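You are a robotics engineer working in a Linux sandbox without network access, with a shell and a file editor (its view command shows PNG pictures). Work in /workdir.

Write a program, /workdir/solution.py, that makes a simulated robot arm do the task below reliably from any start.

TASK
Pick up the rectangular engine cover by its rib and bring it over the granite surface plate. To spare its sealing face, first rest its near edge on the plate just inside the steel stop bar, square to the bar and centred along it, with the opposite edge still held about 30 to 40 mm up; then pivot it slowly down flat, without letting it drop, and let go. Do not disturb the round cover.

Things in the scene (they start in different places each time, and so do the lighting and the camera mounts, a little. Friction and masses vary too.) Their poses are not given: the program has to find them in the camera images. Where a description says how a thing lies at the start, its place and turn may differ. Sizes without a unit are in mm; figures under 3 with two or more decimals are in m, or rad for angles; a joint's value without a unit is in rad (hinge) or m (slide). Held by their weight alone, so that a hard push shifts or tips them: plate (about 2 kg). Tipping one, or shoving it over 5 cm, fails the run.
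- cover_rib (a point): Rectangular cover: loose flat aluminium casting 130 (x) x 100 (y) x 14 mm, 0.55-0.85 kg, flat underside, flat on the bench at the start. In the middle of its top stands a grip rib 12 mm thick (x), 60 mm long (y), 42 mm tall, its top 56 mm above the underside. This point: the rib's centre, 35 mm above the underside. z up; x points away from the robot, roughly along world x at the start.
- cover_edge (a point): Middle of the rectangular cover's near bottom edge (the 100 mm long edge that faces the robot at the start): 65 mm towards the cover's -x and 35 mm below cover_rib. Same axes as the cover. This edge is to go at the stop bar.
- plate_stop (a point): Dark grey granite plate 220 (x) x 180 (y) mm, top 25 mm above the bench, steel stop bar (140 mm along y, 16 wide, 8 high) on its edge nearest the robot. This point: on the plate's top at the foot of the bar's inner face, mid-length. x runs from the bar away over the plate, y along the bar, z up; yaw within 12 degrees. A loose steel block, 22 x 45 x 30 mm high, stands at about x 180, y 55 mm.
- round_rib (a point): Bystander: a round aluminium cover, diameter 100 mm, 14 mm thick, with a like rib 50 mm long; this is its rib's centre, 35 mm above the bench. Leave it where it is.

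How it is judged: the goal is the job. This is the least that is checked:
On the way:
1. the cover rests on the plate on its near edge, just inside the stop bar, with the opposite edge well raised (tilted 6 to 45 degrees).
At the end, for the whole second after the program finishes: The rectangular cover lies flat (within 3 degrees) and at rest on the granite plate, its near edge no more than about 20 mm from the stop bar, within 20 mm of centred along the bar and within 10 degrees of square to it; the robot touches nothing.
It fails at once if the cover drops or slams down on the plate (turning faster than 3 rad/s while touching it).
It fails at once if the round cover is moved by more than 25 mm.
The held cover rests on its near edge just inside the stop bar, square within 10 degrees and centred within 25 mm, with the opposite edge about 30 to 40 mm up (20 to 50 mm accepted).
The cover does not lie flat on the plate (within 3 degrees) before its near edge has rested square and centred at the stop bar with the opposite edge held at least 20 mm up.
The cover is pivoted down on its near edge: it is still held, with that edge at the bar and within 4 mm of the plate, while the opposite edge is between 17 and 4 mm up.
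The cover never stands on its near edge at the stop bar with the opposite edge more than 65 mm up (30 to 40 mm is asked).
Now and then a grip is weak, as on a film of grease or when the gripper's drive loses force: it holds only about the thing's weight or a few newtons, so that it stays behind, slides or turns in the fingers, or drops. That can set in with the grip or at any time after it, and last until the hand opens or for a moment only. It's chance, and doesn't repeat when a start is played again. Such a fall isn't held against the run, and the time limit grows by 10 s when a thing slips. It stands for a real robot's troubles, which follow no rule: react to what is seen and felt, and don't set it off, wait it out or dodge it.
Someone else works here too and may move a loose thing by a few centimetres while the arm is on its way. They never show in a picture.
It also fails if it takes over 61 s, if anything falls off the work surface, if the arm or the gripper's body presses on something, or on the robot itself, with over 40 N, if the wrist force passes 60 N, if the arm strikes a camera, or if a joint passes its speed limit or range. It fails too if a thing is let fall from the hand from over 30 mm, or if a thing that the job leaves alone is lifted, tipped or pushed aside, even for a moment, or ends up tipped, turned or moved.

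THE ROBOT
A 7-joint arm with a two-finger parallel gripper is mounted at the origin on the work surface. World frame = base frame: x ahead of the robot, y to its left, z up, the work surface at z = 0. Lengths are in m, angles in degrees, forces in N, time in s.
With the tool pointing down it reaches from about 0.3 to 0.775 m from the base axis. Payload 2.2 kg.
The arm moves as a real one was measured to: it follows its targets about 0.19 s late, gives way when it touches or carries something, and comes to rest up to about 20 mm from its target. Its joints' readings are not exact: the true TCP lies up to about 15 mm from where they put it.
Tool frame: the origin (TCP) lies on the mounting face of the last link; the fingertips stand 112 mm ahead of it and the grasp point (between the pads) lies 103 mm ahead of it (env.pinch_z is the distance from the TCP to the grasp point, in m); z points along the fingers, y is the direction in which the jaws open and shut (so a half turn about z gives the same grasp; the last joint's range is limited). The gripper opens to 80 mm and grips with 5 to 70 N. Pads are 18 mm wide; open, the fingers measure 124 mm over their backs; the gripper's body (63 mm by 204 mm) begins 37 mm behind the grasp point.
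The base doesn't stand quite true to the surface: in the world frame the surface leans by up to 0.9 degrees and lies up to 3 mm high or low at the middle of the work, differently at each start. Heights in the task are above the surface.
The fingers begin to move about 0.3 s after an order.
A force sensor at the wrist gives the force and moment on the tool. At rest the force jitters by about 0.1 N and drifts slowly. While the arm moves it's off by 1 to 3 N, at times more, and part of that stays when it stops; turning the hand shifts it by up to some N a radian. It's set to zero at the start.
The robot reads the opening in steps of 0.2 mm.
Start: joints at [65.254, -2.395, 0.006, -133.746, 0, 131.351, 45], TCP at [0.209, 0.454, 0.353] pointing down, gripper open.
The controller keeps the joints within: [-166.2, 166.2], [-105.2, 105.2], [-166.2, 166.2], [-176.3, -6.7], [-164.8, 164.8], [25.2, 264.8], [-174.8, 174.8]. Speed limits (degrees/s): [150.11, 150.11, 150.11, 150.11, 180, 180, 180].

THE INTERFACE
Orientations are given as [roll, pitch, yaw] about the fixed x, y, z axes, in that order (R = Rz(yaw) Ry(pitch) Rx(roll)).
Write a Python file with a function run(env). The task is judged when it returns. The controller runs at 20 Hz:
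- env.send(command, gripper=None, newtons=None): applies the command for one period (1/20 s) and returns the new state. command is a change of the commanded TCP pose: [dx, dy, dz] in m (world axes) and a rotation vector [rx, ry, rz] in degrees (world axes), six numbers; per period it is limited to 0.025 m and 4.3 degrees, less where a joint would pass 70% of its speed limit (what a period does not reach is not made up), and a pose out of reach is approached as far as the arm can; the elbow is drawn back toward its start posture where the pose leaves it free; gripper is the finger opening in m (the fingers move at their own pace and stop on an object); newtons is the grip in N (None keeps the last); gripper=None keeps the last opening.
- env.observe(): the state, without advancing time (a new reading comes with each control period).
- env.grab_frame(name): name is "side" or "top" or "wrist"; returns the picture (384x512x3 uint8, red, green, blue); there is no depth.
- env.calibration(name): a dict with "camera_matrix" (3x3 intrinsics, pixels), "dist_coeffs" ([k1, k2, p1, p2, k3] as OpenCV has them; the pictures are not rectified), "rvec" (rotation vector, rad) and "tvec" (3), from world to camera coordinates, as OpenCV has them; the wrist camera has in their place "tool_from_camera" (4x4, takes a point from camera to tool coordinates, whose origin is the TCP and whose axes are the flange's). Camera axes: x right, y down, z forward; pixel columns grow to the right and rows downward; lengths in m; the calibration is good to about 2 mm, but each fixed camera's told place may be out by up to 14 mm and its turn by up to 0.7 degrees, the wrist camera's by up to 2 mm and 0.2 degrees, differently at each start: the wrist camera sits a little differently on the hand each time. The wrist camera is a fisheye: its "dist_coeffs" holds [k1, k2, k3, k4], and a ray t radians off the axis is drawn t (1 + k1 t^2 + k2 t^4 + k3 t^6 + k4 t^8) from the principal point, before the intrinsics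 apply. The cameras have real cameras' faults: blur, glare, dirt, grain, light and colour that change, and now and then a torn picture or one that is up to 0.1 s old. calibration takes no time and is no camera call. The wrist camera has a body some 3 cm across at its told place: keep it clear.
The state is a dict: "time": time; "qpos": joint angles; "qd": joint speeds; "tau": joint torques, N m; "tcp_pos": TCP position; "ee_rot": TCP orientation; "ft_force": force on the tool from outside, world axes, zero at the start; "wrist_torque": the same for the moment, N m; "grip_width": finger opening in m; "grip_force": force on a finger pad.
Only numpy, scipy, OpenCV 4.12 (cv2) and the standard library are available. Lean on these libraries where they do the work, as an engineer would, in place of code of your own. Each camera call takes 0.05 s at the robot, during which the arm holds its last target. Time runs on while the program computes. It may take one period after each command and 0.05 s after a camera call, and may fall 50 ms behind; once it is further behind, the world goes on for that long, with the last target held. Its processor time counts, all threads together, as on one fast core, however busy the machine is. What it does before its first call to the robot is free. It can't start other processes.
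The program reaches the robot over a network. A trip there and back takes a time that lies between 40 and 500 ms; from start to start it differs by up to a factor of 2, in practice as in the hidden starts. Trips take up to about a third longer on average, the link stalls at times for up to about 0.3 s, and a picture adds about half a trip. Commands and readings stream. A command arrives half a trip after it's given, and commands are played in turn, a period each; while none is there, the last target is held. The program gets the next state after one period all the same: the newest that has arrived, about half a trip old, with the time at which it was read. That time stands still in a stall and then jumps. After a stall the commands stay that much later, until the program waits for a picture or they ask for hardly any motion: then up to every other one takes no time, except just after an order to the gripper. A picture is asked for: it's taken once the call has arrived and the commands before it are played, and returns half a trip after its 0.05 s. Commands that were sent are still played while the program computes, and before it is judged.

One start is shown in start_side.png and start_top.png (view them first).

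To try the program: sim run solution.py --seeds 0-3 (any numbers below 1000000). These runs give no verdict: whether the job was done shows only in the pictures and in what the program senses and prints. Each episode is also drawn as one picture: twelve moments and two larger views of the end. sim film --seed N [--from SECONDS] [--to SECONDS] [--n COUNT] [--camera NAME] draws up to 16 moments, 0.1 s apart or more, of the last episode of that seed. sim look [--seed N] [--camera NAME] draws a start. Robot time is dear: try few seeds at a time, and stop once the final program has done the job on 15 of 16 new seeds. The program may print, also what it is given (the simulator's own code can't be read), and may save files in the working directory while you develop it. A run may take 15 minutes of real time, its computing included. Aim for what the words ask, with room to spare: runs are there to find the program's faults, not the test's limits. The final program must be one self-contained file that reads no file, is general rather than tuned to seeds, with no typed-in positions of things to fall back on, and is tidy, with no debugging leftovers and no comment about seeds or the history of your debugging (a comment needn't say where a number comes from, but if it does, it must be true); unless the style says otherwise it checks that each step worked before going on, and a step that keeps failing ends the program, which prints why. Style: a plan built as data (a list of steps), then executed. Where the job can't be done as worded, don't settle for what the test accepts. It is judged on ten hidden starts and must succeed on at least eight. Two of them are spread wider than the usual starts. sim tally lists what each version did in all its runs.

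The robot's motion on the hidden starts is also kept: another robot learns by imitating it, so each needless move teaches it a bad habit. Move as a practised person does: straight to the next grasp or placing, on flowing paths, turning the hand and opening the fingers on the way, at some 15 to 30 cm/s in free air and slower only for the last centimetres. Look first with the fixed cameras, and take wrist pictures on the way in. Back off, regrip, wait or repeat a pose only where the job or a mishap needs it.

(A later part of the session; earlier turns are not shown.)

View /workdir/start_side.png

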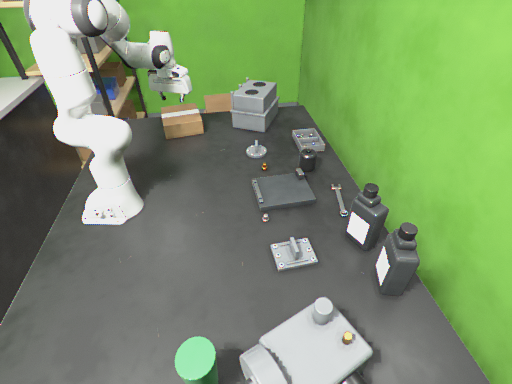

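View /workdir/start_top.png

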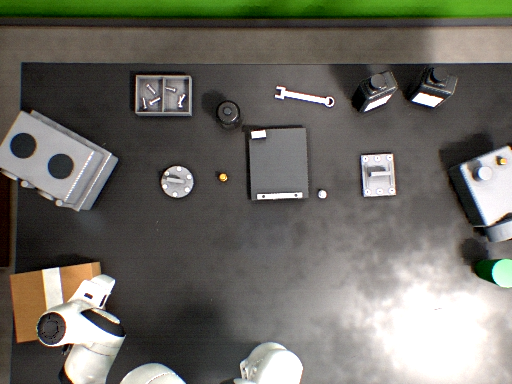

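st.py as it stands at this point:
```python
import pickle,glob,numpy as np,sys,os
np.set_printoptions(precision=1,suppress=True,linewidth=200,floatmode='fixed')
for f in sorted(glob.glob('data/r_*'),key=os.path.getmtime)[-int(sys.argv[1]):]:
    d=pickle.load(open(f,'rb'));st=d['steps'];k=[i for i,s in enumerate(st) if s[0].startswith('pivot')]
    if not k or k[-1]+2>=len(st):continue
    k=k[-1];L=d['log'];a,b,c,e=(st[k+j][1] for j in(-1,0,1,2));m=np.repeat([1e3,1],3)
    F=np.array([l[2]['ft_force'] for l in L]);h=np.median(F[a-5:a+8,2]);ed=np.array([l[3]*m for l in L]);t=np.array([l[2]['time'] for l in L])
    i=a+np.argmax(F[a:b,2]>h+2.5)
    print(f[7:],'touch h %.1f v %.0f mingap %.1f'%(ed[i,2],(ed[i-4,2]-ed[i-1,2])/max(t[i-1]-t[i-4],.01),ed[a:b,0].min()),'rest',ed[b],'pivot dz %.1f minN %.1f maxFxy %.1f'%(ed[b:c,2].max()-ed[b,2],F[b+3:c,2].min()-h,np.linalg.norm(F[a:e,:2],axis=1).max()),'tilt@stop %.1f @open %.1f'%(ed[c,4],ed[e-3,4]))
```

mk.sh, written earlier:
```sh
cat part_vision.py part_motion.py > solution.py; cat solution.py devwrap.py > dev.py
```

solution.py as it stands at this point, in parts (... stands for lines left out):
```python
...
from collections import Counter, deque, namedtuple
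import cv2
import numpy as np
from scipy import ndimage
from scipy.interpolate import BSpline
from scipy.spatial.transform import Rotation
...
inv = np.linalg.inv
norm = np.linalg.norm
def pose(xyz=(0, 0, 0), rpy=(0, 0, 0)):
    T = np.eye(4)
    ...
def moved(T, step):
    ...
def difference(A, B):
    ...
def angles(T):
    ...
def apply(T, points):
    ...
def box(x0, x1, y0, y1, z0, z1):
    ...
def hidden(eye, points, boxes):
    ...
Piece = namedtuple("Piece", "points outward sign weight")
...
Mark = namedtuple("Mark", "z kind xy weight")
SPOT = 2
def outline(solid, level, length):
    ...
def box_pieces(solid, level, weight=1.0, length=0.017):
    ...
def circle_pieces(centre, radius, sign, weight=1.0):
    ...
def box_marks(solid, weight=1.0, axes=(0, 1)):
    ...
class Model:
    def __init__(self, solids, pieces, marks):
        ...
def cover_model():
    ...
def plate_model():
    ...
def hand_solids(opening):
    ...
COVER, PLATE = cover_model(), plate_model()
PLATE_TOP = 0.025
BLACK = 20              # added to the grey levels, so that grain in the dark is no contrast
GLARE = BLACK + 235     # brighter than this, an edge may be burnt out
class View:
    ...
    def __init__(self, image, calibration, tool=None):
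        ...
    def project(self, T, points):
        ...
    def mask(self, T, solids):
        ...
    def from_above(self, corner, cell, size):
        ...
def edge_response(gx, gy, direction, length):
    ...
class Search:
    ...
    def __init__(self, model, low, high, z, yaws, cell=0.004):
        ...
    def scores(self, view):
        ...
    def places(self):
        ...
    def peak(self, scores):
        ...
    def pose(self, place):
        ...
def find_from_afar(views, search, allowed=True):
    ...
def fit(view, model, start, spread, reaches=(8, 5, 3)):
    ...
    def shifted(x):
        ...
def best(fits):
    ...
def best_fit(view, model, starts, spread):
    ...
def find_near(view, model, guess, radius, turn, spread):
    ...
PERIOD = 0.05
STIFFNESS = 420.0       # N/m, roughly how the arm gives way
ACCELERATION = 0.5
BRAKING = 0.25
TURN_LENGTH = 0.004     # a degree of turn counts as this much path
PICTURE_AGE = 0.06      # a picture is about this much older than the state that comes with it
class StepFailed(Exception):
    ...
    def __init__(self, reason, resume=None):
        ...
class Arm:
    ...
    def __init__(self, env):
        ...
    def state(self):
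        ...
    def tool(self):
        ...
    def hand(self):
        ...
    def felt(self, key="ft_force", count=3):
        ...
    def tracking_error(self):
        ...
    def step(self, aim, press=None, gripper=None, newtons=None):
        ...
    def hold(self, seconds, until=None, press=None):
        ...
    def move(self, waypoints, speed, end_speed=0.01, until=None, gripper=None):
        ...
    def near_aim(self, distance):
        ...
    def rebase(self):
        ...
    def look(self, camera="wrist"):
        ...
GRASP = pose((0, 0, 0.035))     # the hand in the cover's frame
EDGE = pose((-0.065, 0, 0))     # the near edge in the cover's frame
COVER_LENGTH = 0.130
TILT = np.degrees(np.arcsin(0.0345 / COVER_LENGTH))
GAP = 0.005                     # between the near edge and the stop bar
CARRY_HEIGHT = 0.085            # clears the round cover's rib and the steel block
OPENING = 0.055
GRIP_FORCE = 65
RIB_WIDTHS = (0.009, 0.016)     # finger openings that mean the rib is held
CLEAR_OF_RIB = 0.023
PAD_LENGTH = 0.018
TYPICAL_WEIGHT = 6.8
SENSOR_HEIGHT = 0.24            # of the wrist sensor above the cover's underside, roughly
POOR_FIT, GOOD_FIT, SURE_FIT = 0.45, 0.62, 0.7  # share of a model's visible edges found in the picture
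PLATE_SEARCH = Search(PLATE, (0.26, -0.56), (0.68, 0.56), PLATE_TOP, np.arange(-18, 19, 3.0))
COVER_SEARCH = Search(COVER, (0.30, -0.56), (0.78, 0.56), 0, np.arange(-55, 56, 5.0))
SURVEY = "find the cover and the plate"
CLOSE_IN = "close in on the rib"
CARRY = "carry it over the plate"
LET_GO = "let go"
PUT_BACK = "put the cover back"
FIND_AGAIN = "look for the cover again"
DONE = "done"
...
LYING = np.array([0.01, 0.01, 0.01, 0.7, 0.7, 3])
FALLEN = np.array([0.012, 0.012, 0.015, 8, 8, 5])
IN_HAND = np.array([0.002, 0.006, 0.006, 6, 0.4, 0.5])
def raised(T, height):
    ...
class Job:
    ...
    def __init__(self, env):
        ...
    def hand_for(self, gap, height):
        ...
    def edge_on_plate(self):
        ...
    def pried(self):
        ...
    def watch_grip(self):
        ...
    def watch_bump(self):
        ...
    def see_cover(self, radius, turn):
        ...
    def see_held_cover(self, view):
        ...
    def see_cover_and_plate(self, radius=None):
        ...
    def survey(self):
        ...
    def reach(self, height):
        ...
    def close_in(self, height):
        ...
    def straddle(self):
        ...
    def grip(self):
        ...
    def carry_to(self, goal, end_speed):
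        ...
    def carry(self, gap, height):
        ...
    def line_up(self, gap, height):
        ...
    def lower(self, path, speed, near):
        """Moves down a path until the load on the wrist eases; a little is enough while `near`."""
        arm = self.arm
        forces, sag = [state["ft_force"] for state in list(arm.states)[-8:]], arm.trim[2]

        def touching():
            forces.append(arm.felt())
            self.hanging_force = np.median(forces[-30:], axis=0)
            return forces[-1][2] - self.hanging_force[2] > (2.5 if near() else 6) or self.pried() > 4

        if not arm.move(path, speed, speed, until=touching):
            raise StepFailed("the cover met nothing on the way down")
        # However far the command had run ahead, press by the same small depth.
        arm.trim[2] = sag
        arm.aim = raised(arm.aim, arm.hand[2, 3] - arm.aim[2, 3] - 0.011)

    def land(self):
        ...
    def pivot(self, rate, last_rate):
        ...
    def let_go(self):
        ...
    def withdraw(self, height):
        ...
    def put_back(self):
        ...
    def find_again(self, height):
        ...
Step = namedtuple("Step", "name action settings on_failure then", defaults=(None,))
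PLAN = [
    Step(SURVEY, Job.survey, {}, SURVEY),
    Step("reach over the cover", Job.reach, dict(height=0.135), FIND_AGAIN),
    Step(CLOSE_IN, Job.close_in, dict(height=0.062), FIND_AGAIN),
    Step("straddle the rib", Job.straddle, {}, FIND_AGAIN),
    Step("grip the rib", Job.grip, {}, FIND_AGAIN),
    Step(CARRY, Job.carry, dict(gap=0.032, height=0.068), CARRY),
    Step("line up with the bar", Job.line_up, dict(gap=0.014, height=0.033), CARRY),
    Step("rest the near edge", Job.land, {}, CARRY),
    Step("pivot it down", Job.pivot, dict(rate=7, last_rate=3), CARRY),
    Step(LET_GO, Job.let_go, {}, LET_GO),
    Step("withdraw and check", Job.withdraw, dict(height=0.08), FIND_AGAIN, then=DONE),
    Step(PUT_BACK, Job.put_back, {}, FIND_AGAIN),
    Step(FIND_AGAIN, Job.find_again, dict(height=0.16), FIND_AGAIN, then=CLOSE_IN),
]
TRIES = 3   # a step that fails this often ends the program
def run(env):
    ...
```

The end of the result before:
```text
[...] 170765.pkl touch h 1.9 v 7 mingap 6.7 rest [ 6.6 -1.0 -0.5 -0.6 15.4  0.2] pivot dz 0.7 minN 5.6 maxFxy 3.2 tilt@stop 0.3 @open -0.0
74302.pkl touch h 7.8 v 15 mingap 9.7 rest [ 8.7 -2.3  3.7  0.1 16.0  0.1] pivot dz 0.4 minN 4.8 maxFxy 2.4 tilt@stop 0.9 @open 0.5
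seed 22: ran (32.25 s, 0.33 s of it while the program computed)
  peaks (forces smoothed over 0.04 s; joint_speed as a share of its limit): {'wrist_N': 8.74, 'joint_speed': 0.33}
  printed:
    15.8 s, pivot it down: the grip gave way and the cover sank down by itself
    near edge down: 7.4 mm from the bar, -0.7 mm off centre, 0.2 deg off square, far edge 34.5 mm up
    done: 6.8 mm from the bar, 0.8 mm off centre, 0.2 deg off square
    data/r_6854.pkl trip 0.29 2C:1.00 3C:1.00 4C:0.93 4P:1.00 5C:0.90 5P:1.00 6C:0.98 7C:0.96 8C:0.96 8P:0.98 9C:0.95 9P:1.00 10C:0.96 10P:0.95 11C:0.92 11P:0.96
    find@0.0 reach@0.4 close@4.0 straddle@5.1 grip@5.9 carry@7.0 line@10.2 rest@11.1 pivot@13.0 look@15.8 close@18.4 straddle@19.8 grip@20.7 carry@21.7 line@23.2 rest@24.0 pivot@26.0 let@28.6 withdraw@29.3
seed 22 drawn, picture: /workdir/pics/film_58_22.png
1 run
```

```bash
cd /workdir; python3 show.py 25408 10.1 13.4 2| cut -c1-200 | head -34; wc -l solution.py
```

```text
10.19 z  77 e    3.8   -1.7   10.4   -0.1   -0.1    0.2 |tr    3.9    5.9   -2.1 |F   -0.1    0.1   -5.7 |M    8.8   76.1 |g   11.6   64.8 |ed   10.5   -2.0   12.1   -0.1   15.4    0.3
10.29 z  75 e    3.9   -1.6   10.3   -0.1   -0.3    0.1 |tr    3.6    5.0   -2.1 |F   -1.8   -0.2    2.0 |M   24.4  115.2 |g   11.6   65.1 |ed    9.7   -1.7    9.2   -0.1   15.5    0.2
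10.40 z  76 e    4.1   -1.5   11.3   -0.1   -0.6   -0.0 |tr    3.2   13.3   -2.1 |F   -1.6   -0.4    1.7 |M   13.6  103.3 |g   11.6   65.1 |ed   10.2   -1.5    8.7   -0.1   15.8    0.1
10.49 z  76 e    3.9   -1.5   11.4   -0.1   -0.8   -0.1 |tr    2.6   13.3   -2.0 |F   -1.1   -0.4    2.9 |M    8.0   94.8 |g   11.6   65.1 |ed   10.4   -1.3    8.7   -0.1   16.0   -0.0
10.60 z  76 e    3.6   -1.6   11.5   -0.1   -1.0   -0.1 |tr    2.0   13.5   -1.8 |F   -0.7   -1.0    4.3 |M    6.2   88.1 |g   11.6   65.1 |ed   10.4   -1.3    8.6   -0.0   16.3   -0.1
== pivot it down
-- pic
11.23 z  76 e   -0.4    0.0    0.7   -0.0   -0.7    0.0 |tr   -2.7    3.1   -0.3 |F   -1.6   -1.7    5.3 |M   -3.4  109.1 |g   11.6   65.3 |ed    9.4   -2.3    3.0   -0.2   17.0   -0.6
11.32 z  76 e   -0.8    0.1    1.4   -0.1   -1.4    0.0 |tr   -2.7    4.0   -0.3 |F   -1.6   -1.7    5.0 |M   -3.1  108.8 |g   11.6   65.3 |ed    9.4   -2.3    3.0   -0.2   17.0   -0.6
11.41 z  76 e   -1.2    0.1    2.1   -0.1   -2.1    0.0 |tr   -2.7    5.1   -0.3 |F   -2.1   -1.5    4.3 |M   -1.1  118.1 |g   11.6   65.2 |ed    9.5   -2.3    3.0   -0.2   17.0   -0.6
11.53 z  76 e   -1.9    0.2    3.0   -0.2   -2.7    0.0 |tr   -2.7    6.1   -0.4 |F    0.6   -1.7    2.8 |M   -3.1   57.4 |g   11.6   65.0 |ed    9.3   -2.3    3.1   -0.2   16.9   -0.6
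11.62 z  76 e   -3.1    0.9    3.5   -0.2   -3.0   -0.0 |tr   -2.6    6.8   -0.4 |F    0.8   -1.0    2.0 |M    7.4   51.1 |g   11.6   65.0 |ed    8.5   -2.0    3.4   -0.2   16.7   -0.6
11.72 z  75 e   -4.0    2.0    3.7   -0.1   -3.1    0.0 |tr   -2.4    7.2   -0.3 |F    0.6   -1.2    1.2 |M    4.0   52.6 |g   11.6   64.9 |ed    7.4   -1.1    3.4   -0.1   16.3   -0.6
11.84 z  75 e   -4.7    3.2    3.6   -0.1   -3.0    0.1 |tr   -2.0    7.3   -0.3 |F    0.5   -0.7    1.0 |M    4.4   53.9 |g   11.6   64.9 |ed    6.3   -0.0    3.5   -0.1   15.5   -0.6
11.93 z  74 e   -5.1    4.0    3.8   -0.1   -2.9    0.1 |tr   -1.4    7.3   -0.2 |F    0.3   -1.0   -0.1 |M    6.2   52.7 |g   11.6   64.9 |ed    5.5    0.8    3.6   -0.1   14.8   -0.5
12.03 z  73 e   -5.7    4.8    3.8   -0.1   -2.8    0.2 |tr   -0.7    7.1   -0.2 |F   -0.2   -0.5   -0.9 |M   11.3   50.9 |g   11.6   64.9 |ed    4.8    1.5    3.8   -0.1   14.1   -0.5
12.14 z  73 e   -6.4    5.3    3.8   -0.1   -2.5    0.1 |tr    0.1    6.7   -0.2 |F    0.1   -0.4   -2.3 |M   16.1   48.9 |g   11.6   64.8 |ed    3.6    2.3    4.0   -0.1   13.0   -0.4
12.24 z  72 e   -7.0    5.3    4.0   -0.0   -2.4    0.0 |tr    1.1    6.0   -0.2 |F    1.0    0.2   -3.5 |M   18.9   32.3 |g   11.6   64.8 |ed    2.4    2.6    4.2   -0.0   12.2   -0.5
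12.32 z  71 e   -6.9    5.1    4.1    0.0   -2.6   -0.0 |tr    2.2    4.9   -0.3 |F    0.3    0.5   -3.3 |M   20.5   32.7 |g   11.6   64.8 |ed    2.0    2.6    4.4    0.1   11.5   -0.6
12.44 z  70 e   -6.4    4.6    3.7    0.1   -2.5   -0.2 |tr    3.2    3.6   -0.3 |F   -0.3    1.1   -1.4 |M   33.5   60.4 |g   11.6   64.9 |ed    2.1    2.4    4.1    0.1   10.8   -0.7
12.51 z  70 e   -6.3    4.3    3.9    0.1   -2.8   -0.2 |tr    4.3    2.6   -0.3 |F   -1.2    0.5   -0.8 |M   38.9   70.5 |g   11.6   64.9 |ed    2.3    2.2    3.9    0.1   10.2   -0.8
12.63 z  69 e   -5.7    3.6    3.7    0.1   -2.7   -0.4 |tr    5.3    1.8   -0.4 |F   -1.5    0.6    0.7 |M   41.4   85.3 |g   11.6   65.0 |ed    2.6    1.8    3.8    0.2    9.5   -1.0
12.72 z  68 e   -5.1    3.0    3.8    0.1   -2.8   -0.5 |tr    6.2    1.4   -0.4 |F   -0.9    0.9    1.2 |M   38.9   90.6 |g   11.6   65.0 |ed    3.0    1.4    3.7    0.2    8.8   -1.1
12.82 z  67 e   -4.3    2.4    3.9    0.1   -2.8   -0.6 |tr    6.9    1.2   -0.4 |F   -1.2    1.1    0.9 |M   36.3   89.6 |g   11.6   65.0 |ed    3.5    0.9    3.7    0.2    8.2   -1.2
12.94 z  66 e   -3.2    1.6    3.7    0.1   -2.6   -0.7 |tr    7.6    1.2   -0.4 |F   -1.7    0.7    1.3 |M   35.4   90.7 |g   11.6   65.1 |ed    4.2    0.4    3.7    0.2    7.5   -1.3
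13.03 z  66 e   -2.5    1.2    3.8    0.1   -2.6   -0.8 |tr    8.1    1.2   -0.4 |F   -1.7    0.9    1.9 |M   33.5   88.6 |g   11.6   65.1 |ed    4.9   -0.0    3.8    0.2    6.8   -1.4
13.14 z  65 e   -1.7    0.8    3.6    0.1   -2.3   -0.8 |tr    8.4    1.2   -0.4 |F   -1.7    0.5    1.4 |M   33.6   86.8 |g   11.6   65.1 |ed    5.5   -0.4    3.9    0.2    6.1   -1.5
13.23 z  64 e   -1.0    0.6    3.5    0.0   -2.3   -0.8 |tr    8.6    1.3   -0.4 |F   -1.1    0.3    1.7 |M   34.9   84.3 |g   11.6   65.1 |ed    5.9   -0.6    3.9    0.2    5.5   -1.5
13.32 z  64 e   -0.6    0.5    3.5   -0.0   -2.2   -0.8 |tr    8.7    1.5   -0.4 |F   -1.5    0.0    1.3 |M   36.3   82.1 |g   11.6   65.1 |ed    6.3   -0.8    3.9    0.1    4.9   -1.4
2 reach over C 0.93 [487.8 199.5   1.4] [  0.1   0.1 -34.6] inhand [  13.3   14.2 -177.3] [0.4 0.4 1.0]
3 close in o C 0.86 [487.9 200.3   6.3] [ -0.0   0.2 -34.7] inhand [ -0.5   4.8 -93.1] [0.4 0.3 0.1]
4 carry it o C 0.86 [522.9   1.4 119.2] [  0.5 -14.0  -3.4] inhand [ -2.3  -2.2 -32.2] [ 0.6 -0.1  0.1]
4 carry it o P 0.94 [435.7  -1.1  23.7] [-0.4  0.8 -2.8]
5 line up wi C 0.80 [510.0  -9.3  75.9] [ -0.5 -14.2  -1.4] inhand [ -2.5  -2.1 -31.9] [ 0.5 -0.1  0.1]
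841 solution.py
```

```bash
cd /workdir; python3 - <<'E'
s=open('part_motion.py').read()
a='''        # However far the command had run ahead, press by the same small depth.
        arm.trim[2] = sag
        arm.aim = raised(arm.aim, arm.hand[2, 3] - arm.aim[2, 3] - 0.011)
'''
assert a in s
s=s.replace(a,'''        # However far the aim had run ahead, stay where it touched and press by the same small depth.
        trim = arm.trim
        arm.rebase()
        arm.trim = np.r_[trim[:2], sag - 0.011, trim[3:]]
''')
open('part_motion.py','w').write(s)
E
sh mk.sh; sim run dev.py --seeds 15,21 | grep -v drawn; python3 st.py 2;  python3 show.py 25408 10.1 14.6 4| cut -c1-200 | head -26
```

```text
seed 15: ran (17.93 s, 0.22 s of it while the program computed)
  peaks (forces smoothed over 0.04 s; joint_speed as a share of its limit): {'wrist_N': 7.35, 'joint_speed': 0.25}
  printed:
    near edge down: 9.9 mm from the bar, -2.4 mm off centre, -0.7 deg off square, far edge 38.4 mm up
    done: 7.3 mm from the bar, -1.1 mm off centre, -0.4 deg off square
    data/r_25408.pkl trip 0.29 2C:0.93 3C:0.87 4C:0.85 4P:0.94 5C:0.81 5P:0.96 6C:0.81 6P:0.95 7C:0.86 7P:0.99
    find@0.0 reach@0.4 close@2.8 straddle@3.7 grip@4.6 carry@5.6 line@7.9 rest@8.9 pivot@11.1 let@14.5 withdraw@15.1
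seed 21: ran (18.97 s, 0.2 s of it while the program computed)
  peaks (forces smoothed over 0.04 s; joint_speed as a share of its limit): {'wrist_N': 8.9, 'joint_speed': 0.2}
  printed:
    near edge down: 9.3 mm from the bar, -2.0 mm off centre, 0.6 deg off square, far edge 36.1 mm up
    done: 5.9 mm from the bar, -0.7 mm off centre, 0.7 deg off square
    data/r_74302.pkl trip 0.28 2C:1.00 3C:0.97 4C:0.90 4P:0.94 5C:0.94 5P:0.98 6C:0.94 6P:0.97 7C:0.92 7P:0.94
    find@0.0 reach@0.4 close@4.0 straddle@4.9 grip@5.7 carry@6.7 line@9.5 rest@10.7 pivot@12.5 let@15.5 withdraw@16.2
2 run
25408.pkl touch h 9.2 v 35 mingap 9.7 rest [ 9.9 -2.4  2.8 -0.3 17.2 -0.7] pivot dz 1.9 minN 3.1 maxFxy 2.6 tilt@stop 0.5 @open 0.1
74302.pkl touch h 8.6 v 18 mingap 9.7 rest [ 9.3 -2.0  2.5 -0.1 16.1  0.6] pivot dz 0.5 minN 5.5 maxFxy 1.7 tilt@stop 0.5 @open 0.1
10.28 z  75 e    4.1   -1.7   10.9   -0.1   -0.4    0.0 |tr    3.1    3.1   -2.1 |F   -2.1   -0.1    3.3 |M   26.0  112.6 |g   11.6   65.1 |ed   10.0   -1.8    8.2   -0.1   15.7    0.1
10.48 z  76 e   -0.2    0.1    0.4    0.0   -0.5   -0.1 |tr    3.1    3.5   -2.1 |F   -0.9   -1.1    3.7 |M    6.6   91.8 |g   11.6   65.1 |ed   10.6   -1.4    8.1   -0.0   16.2   -0.1
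== pivot it down
-- pic
11.23 z  76 e   -0.4    0.0    0.7   -0.1   -0.7    0.0 |tr    3.4    5.1   -0.8 |F   -2.4   -0.4    4.4 |M   19.4  125.2 |g   11.6   65.2 |ed    9.9   -2.4    2.8   -0.3   17.2   -0.7
11.41 z  76 e   -1.1    0.1    2.2   -0.2   -2.1    0.0 |tr    3.4    6.7   -0.8 |F   -2.0   -0.1    2.8 |M   24.4  115.9 |g   11.6   65.2 |ed    9.9   -2.4    2.9   -0.3   17.2   -0.6
11.62 z  76 e   -1.6    0.3    3.5   -0.2   -3.0    0.0 |tr    3.3    7.9   -0.8 |F   -0.5   -1.1    1.5 |M    1.5   83.3 |g   11.6   65.0 |ed    9.8   -2.3    3.2   -0.3   16.9   -0.6
11.84 z  75 e   -1.7    0.8    4.1   -0.3   -3.1    0.0 |tr    3.4    8.1   -0.7 |F    0.4   -0.5   -1.3 |M    6.0   58.7 |g   11.6   64.9 |ed    9.5   -2.0    3.6   -0.3   15.8   -0.6
12.03 z  74 e   -2.8    2.7    4.2   -0.3   -2.9    0.1 |tr    3.6    7.0   -0.6 |F   -0.5   -0.4   -1.9 |M   10.3   56.7 |g   11.6   64.9 |ed    8.2   -0.8    3.8   -0.3   14.5   -0.6
12.24 z  72 e   -4.4    3.8    4.0   -0.1   -2.7    0.1 |tr    4.2    5.1   -0.5 |F    0.3   -0.1   -2.3 |M   17.1   53.9 |g   11.6   64.8 |ed    5.8    1.0    4.0   -0.2   12.6   -0.6
12.44 z  70 e   -4.2    3.4    3.8   -0.0   -2.8   -0.1 |tr    5.4    3.1   -0.5 |F   -0.5    0.9   -0.5 |M   29.4   68.4 |g   11.6   64.9 |ed    4.9    1.1    3.8   -0.0   11.2   -0.8
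12.63 z  69 e   -3.7    3.0    3.9    0.0   -2.9   -0.3 |tr    6.5    1.9   -0.5 |F   -1.5    0.4    0.8 |M   35.3   85.3 |g   11.6   65.0 |ed    5.1    0.9    3.6    0.1    9.9   -1.0
12.82 z  67 e   -3.1    2.5    4.0    0.0   -2.9   -0.4 |tr    7.5    1.6   -0.4 |F   -1.1    1.2    0.7 |M   33.9   88.9 |g   11.6   65.0 |ed    5.2    0.7    3.6    0.1    8.5   -1.1
13.03 z  66 e   -2.1    1.8    3.8    0.0   -2.6   -0.6 |tr    8.2    1.4   -0.4 |F   -1.6    1.2    1.6 |M   33.8   85.9 |g   11.6   65.0 |ed    5.6    0.2    3.7    0.1    7.0   -1.3
13.23 z  64 e   -1.1    1.3    3.5    0.0   -2.3   -0.7 |tr    8.6    1.4   -0.4 |F   -1.2    0.6    1.7 |M   34.0   85.8 |g   11.6   65.1 |ed    6.0   -0.2    3.7    0.1    5.7   -1.4
13.43 z  63 e   -0.3    0.9    3.4   -0.0   -2.1   -0.7 |tr    8.7    1.6   -0.4 |F   -1.4    0.7    1.5 |M   35.9   79.1 |g   11.6   65.1 |ed    6.5   -0.6    3.8    0.1    4.5   -1.4
13.63 z  62 e    0.3    0.8    3.3   -0.1   -1.9   -0.6 |tr    8.5    1.6   -0.3 |F   -1.8    0.9    1.3 |M   38.5   68.6 |g   11.6   65.0 |ed    6.7   -0.9    3.9    0.0    3.6   -1.3
13.84 z  61 e    0.6    0.7    3.2   -0.1   -1.7   -0.5 |tr    8.2    1.5   -0.2 |F   -1.2    0.6    1.0 |M   39.5   61.1 |g   11.6   65.0 |ed    6.8   -1.1    4.0   -0.0    2.7   -1.2
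14.03 z  61 e    0.9    0.6    3.1   -0.1   -1.6   -0.4 |tr    7.8    1.4   -0.0 |F   -0.8    0.9    0.9 |M   41.7   56.0 |g   11.6   65.0 |ed    6.8   -1.2    4.0   -0.0    1.9   -1.1
14.22 z  60 e    1.0    0.6    3.1   -0.1   -1.5   -0.3 |tr    7.3    1.2    0.1 |F   -0.9    0.9    1.2 |M   44.6   46.4 |g   11.6   65.0 |ed    6.8   -1.3    4.1   -0.0    1.3   -1.0
14.43 z  60 e    1.0    0.4    3.7   -0.1   -1.6   -0.1 |tr    6.7    1.2    0.2 |F   -1.2    1.3    1.9 |M   39.1   24.3 |g   11.6   64.8 |ed    6.8   -1.7    4.6   -0.0    0.7   -0.8
== let go
-- grip 0.055
2 reach over C 0.93 [487.2 199.9   3.0] [  0.1   0.1 -34.5] inhand [  13.3   14.2 -177.3] [0.4 0.4 1.0]
3 close in o C 0.87 [487.9 200.3   6.2] [ -0.0   0.2 -34.7] inhand [  0.3   4.8 -95.0] [0.4 0.3 0.1]
4 carry it o C 0.85 [522.9   1.5 119.3] [  0.4 -14.0  -3.4] inhand [ -2.3  -2.2 -31.9] [ 0.5 -0.1  0.1]
```

```bash
cd /workdir; sim run solution.py --seeds 1000-1007
```

```text
seed 1000: ran (18.97 s, 0.22 s of it while the program computed)
  peaks (forces smoothed over 0.04 s; joint_speed as a share of its limit): {'wrist_N': 7.05, 'joint_speed': 0.28}; upsets: ['cover was moved 30 mm at 2.8 s']
  printed:
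    near edge down: 8.0 mm from the bar, -1.6 mm off centre, 0.1 deg off square, far edge 36.0 mm up
    done: 4.9 mm from the bar, -1.3 mm off centre, -0.1 deg off square
seed 1001: ran (21.28 s, 0.15 s of it while the program computed)
  peaks (forces smoothed over 0.04 s; joint_speed as a share of its limit): {'wrist_N': 7.55, 'joint_speed': 0.44}; upsets: ['cover was moved 31 mm at 4.2 s']
  printed:
    near edge down: 9.6 mm from the bar, -1.4 mm off centre, 0.4 deg off square, far edge 36.7 mm up
    done: 6.3 mm from the bar, -0.0 mm off centre, 0.5 deg off square
seed 1002: ran (17.77 s, 0.23 s of it while the program computed)
  peaks (forces smoothed over 0.04 s; joint_speed as a share of its limit): {'wrist_N': 8.86, 'joint_speed': 0.23}
  printed:
    near edge down: 8.5 mm from the bar, -0.9 mm off centre, 0.5 deg off square, far edge 36.0 mm up
    done: 5.4 mm from the bar, 0.2 mm off centre, 0.5 deg off square
seed 1003: ran (18.58 s, 0.23 s of it while the program computed)
  peaks (forces smoothed over 0.04 s; joint_speed as a share of its limit): {'wrist_N': 7.61, 'joint_speed': 0.36}; upsets: ['cover was moved 34 mm at 1.4 s']
  printed:
    near edge down: 7.3 mm from the bar, -2.4 mm off centre, 0.7 deg off square, far edge 35.9 mm up
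    done: 8.0 mm from the bar, -1.8 mm off centre, 0.8 deg off square
seed 1004: ran (16.83 s, 0.15 s of it while the program computed)
  peaks (forces smoothed over 0.04 s; joint_speed as a share of its limit): {'wrist_N': 9.69, 'joint_speed': 0.21}; upsets: ['cover was moved 32 mm at 2.6 s']
  printed:
    near edge down: 9.5 mm from the bar, 0.5 mm off centre, 0.1 deg off square, far edge 36.7 mm up
    done: 5.1 mm from the bar, 0.7 mm off centre, 0.4 deg off square
seed 1005: ran (17.25 s, 0.18 s of it while the program computed)
  peaks (forces smoothed over 0.04 s; joint_speed as a share of its limit): {'wrist_N': 9.48, 'joint_speed': 0.26}
  printed:
    near edge down: 9.5 mm from the bar, 1.5 mm off centre, -0.2 deg off square, far edge 36.0 mm up
    done: 5.8 mm from the bar, 2.1 mm off centre, -0.2 deg off square
seed 1006: ran (18.97 s, 0.26 s of it while the program computed)
  peaks (forces smoothed over 0.04 s; joint_speed as a share of its limit): {'wrist_N': 7.14, 'joint_speed': 0.31}; upsets: ['cover was moved 27 mm at 2.3 s']
  printed:
    near edge down: 7.7 mm from the bar, -0.6 mm off centre, -0.8 deg off square, far edge 37.0 mm up
    done: 11.2 mm from the bar, -0.1 mm off centre, -0.5 deg off square
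seed 1007: ran (18.34 s, 0.22 s of it while the program computed)
  peaks (forces smoothed over 0.04 s; joint_speed as a share of its limit): {'wrist_N': 8.69, 'joint_speed': 0.35}; upsets: ['cover was moved 19 mm at 1.9 s']
  printed:
    near edge down: 8.5 mm from the bar, -3.9 mm off centre, 1.5 deg off square, far edge 35.6 mm up
    done: 7.3 mm from the bar, -2.9 mm off centre, 1.3 deg off square
seed 1000 drawn, picture: /workdir/pics/film_68_1000.png
seed 1001 drawn, picture: /workdir/pics/film_68_1001.png
seed 1002 drawn, picture: /workdir/pics/film_68_1002.png
seed 1003 drawn, picture: /workdir/pics/film_68_1003.png
seed 1004 drawn, picture: /workdir/pics/film_68_1004.png
seed 1005 drawn, picture: /workdir/pics/film_68_1005.png
seed 1006 drawn, picture: /workdir/pics/film_68_1006.png
seed 1007 drawn, picture: /workdir/pics/film_68_1007.png
8 run
```

```bash
cd /workdir; sim run solution.py --seeds 1008-1015; sim film --seed 1002 --from 8.5 --to 16 --n 16 --camera side
```

View /workdir/pics/film_68_1001.png

```text
seed 1008: ran (16.92 s, 0.16 s of it while the program computed)
  peaks (forces smoothed over 0.04 s; joint_speed as a share of its limit): {'wrist_N': 6.68, 'joint_speed': 0.26}; upsets: ['cover was moved 19 mm at 1.7 s']
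  printed:
    near edge down: 7.0 mm from the bar, -0.2 mm off centre, 0.2 deg off square, far edge 35.2 mm up
    done: 7.6 mm from the bar, 1.4 mm off centre, 0.0 deg off square
seed 1009: ran (18.32 s, 0.23 s of it while the program computed)
  peaks (forces smoothed over 0.04 s; joint_speed as a share of its limit): {'wrist_N': 8.99, 'joint_speed': 0.29}; upsets: ['cover was moved 32 mm at 2.9 s']
  printed:
    near edge down: 8.7 mm from the bar, -0.6 mm off centre, -0.1 deg off square, far edge 36.0 mm up
    done: 6.7 mm from the bar, 1.3 mm off centre, 0.1 deg off square
seed 1010: ran (17.58 s, 0.17 s of it while the program computed)
  peaks (forces smoothed over 0.04 s; joint_speed as a share of its limit): {'wrist_N': 9.01, 'joint_speed': 0.34}
  printed:
    near edge down: 9.5 mm from the bar, 1.8 mm off centre, -0.4 deg off square, far edge 35.3 mm up
    done: 6.9 mm from the bar, 3.7 mm off centre, -0.3 deg off square
seed 1011: ran (18.0 s, 0.22 s of it while the program computed)
  peaks (forces smoothed over 0.04 s; joint_speed as a share of its limit): {'wrist_N': 7.99, 'joint_speed': 0.26}; upsets: ['cover was moved 32 mm at 1.9 s']
  printed:
    near edge down: 7.8 mm from the bar, -1.0 mm off centre, -0.2 deg off square, far edge 35.7 mm up
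    done: 8.2 mm from the bar, 0.6 mm off centre, -0.0 deg off square
seed 1012: ran (19.23 s, 0.19 s of it while the program computed)
  peaks (forces smoothed over 0.04 s; joint_speed as a share of its limit): {'wrist_N': 9.64, 'joint_speed': 0.28}
  printed:
    near edge down: 9.4 mm from the bar, -1.4 mm off centre, -0.8 deg off square, far edge 37.5 mm up
    done: 7.3 mm from the bar, -0.5 mm off centre, -0.7 deg off square
seed 1013: ran (20.32 s, 0.15 s of it while the program computed)
  peaks (forces smoothed over 0.04 s; joint_speed as a share of its limit): {'wrist_N': 7.26, 'joint_speed': 0.28}; upsets: ['cover was moved 30 mm at 4.0 s']
  printed:
    near edge down: 12.5 mm from the bar, 0.5 mm off centre, 0.3 deg off square, far edge 36.7 mm up
    done: 5.9 mm from the bar, 0.9 mm off centre, 0.3 deg off square
seed 1014: ran (18.18 s, 0.22 s of it while the program computed)
  peaks (forces smoothed over 0.04 s; joint_speed as a share of its limit): {'wrist_N': 8.49, 'joint_speed': 0.31}
  printed:
    near edge down: 6.7 mm from the bar, -2.4 mm off centre, 0.6 deg off square, far edge 35.2 mm up
    done: 5.5 mm from the bar, -2.2 mm off centre, 0.5 deg off square
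seed 1015: ran (19.87 s, 0.2 s of it while the program computed)
  peaks (forces smoothed over 0.04 s; joint_speed as a share of its limit): {'wrist_N': 9.27, 'joint_speed': 0.25}; upsets: ['cover was moved 29 mm at 3.8 s']
  printed:
    near edge down: 8.0 mm from the bar, -2.4 mm off centre, 0.3 deg off square, far edge 36.5 mm up
    done: 6.4 mm from the bar, -1.3 mm off centre, 0.4 deg off square
seed 1008 drawn, picture: /workdir/pics/film_76_1008.png
seed 1009 drawn, picture: /workdir/pics/film_76_1009.png
seed 1010 drawn, picture: /workdir/pics/film_76_1010.png
seed 1011 drawn, picture: /workdir/pics/film_76_1011.png
seed 1012 drawn, picture: /workdir/pics/film_76_1012.png
seed 1013 drawn, picture: /workdir/pics/film_76_1013.png
seed 1014 drawn, picture: /workdir/pics/film_76_1014.png
seed 1015 drawn, picture: /workdir/pics/film_76_1015.png
8 run
picture: /workdir/pics/part_1_1002.png
```

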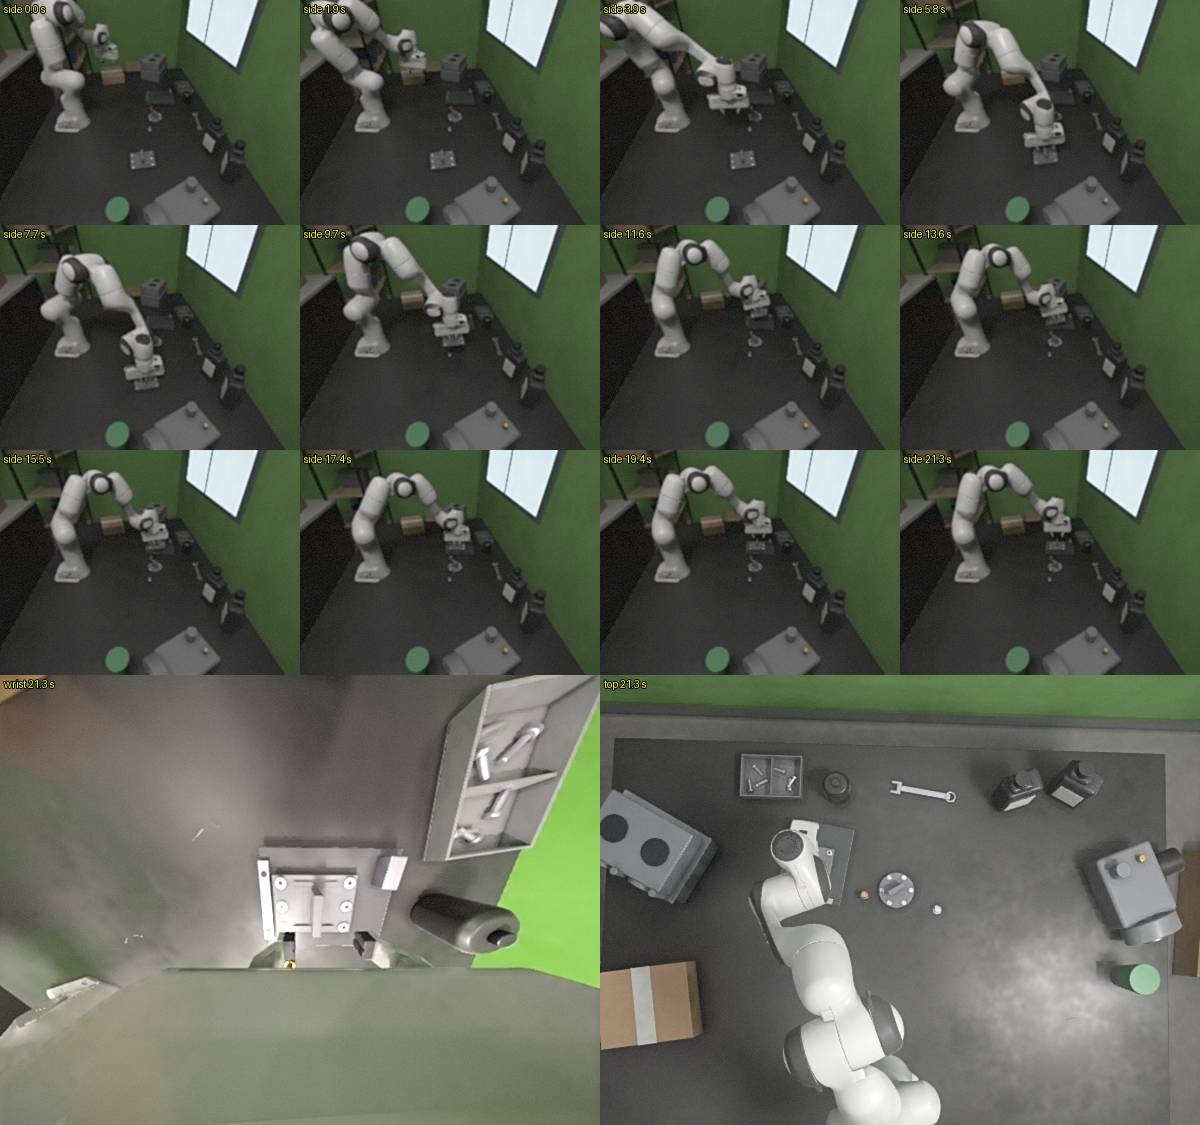

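```bash
cd /workdir; python3 -c "
import cv2,glob,numpy as np
r=[cv2.imread(glob.glob(f'pics/film_*_{s}.png')[0]) for s in range(1000,1016)]
r=[np.hstack([i[810:1000,210:450],cv2.resize(i[760:1000,680:1130],(356,190))]) for i in r]
r+=[r[0]*0]*2
cv2.imwrite('m.png',np.vstack([np.hstack(r[i:i+3]) for i in range(0,18,3)]))"; sim tally | tail -25; grep -n -i -E "seed|debug|pickle|open\(" solution.py; python3 -c "import ast;ast.parse(open('solution.py').read())"
```

View /workdir/m.png

View /workdir/pics/part_1_1002.png

```text
versions 1-9: 37 runs
version 10, inj.py: 1 runs, on seeds 7; peak wrist force 8 N, highest fall 0 mm, largest shift of a thing to be left alone 1 mm
version 11, inj.py: 1 runs, on seeds 7; peak wrist force 8 N, highest fall 0 mm, largest shift of a thing to be left alone 1 mm
version 12, inj.py: 1 runs, on seeds 8; peak wrist force 9 N, highest fall 0 mm, largest shift of a thing to be left alone 0 mm
version 13, inj.py: 1 runs, on seeds 5; peak wrist force 9 N, highest fall 48 mm, largest shift of a thing to be left alone 2 mm
version 14, inj.py: 1 runs, on seeds 10; peak wrist force 8 N, highest fall 63 mm, largest shift of a thing to be left alone 4 mm
version 15, inj.py: 1 runs, on seeds 5; peak wrist force 9 N, highest fall 51 mm, largest shift of a thing to be left alone 1 mm
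version 16, dev.py: 4 runs, on seeds 12-15; peak wrist force 9 N, highest fall 0 mm, largest shift of a thing to be left alone 0 mm
version 17, dev.py: 6 runs, on seeds 14-19; peak wrist force 9 N, highest fall 0 mm, largest shift of a thing to be left alone 0 mm
version 18, dev.py: 4 runs, on seeds 0,15,20-21; peak wrist force 9 N, highest fall 0 mm, largest shift of a thing to be left alone 0 mm
version 19, inj.py: 1 runs, on seeds 22; peak wrist force 9 N, highest fall 0 mm, largest shift of a thing to be left alone 0 mm
version 20, dev.py: 2 runs, on seeds 15,21; peak wrist force 9 N, highest fall 0 mm, largest shift of a thing to be left alone 0 mm
version 21, solution.py as it stands: 16 runs, on seeds 1000-1015; peak wrist force 10 N, highest fall 0 mm, largest shift of a thing to be left alone 0 mm
```

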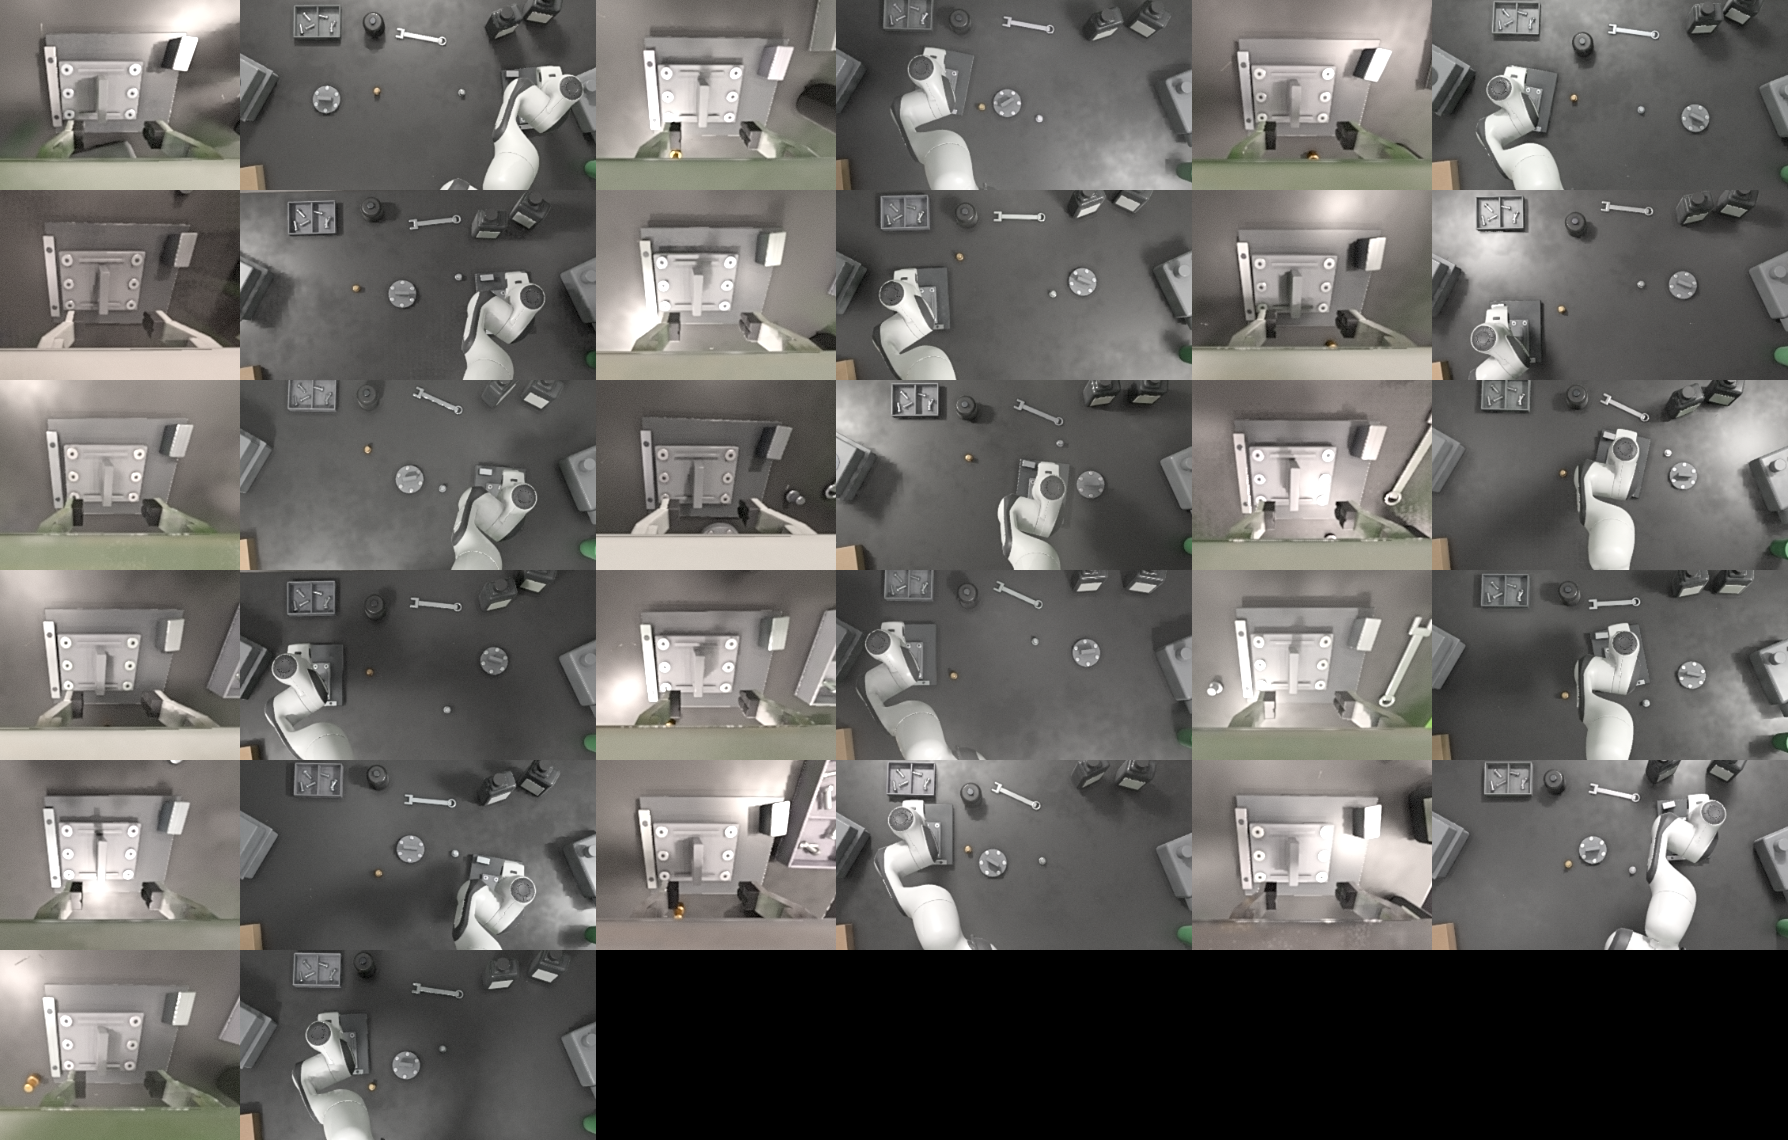

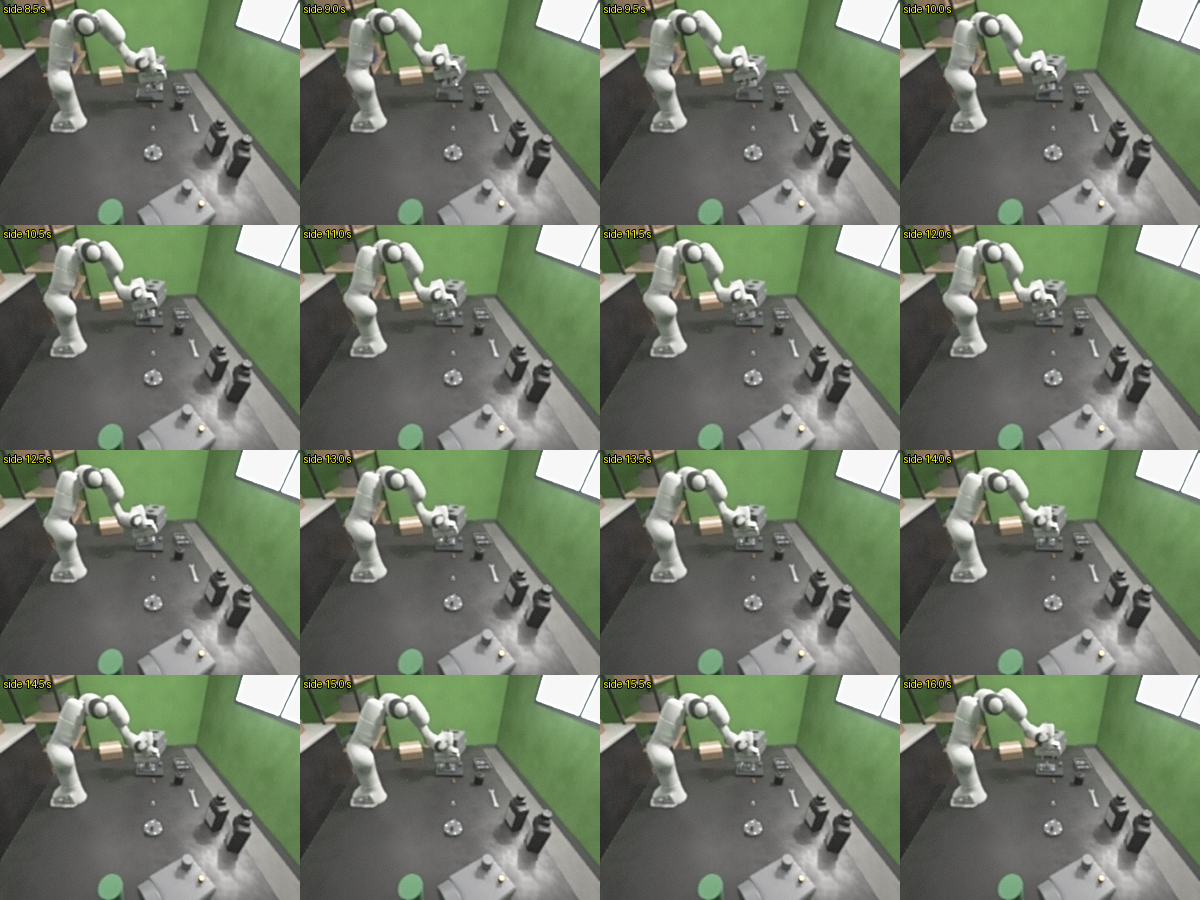

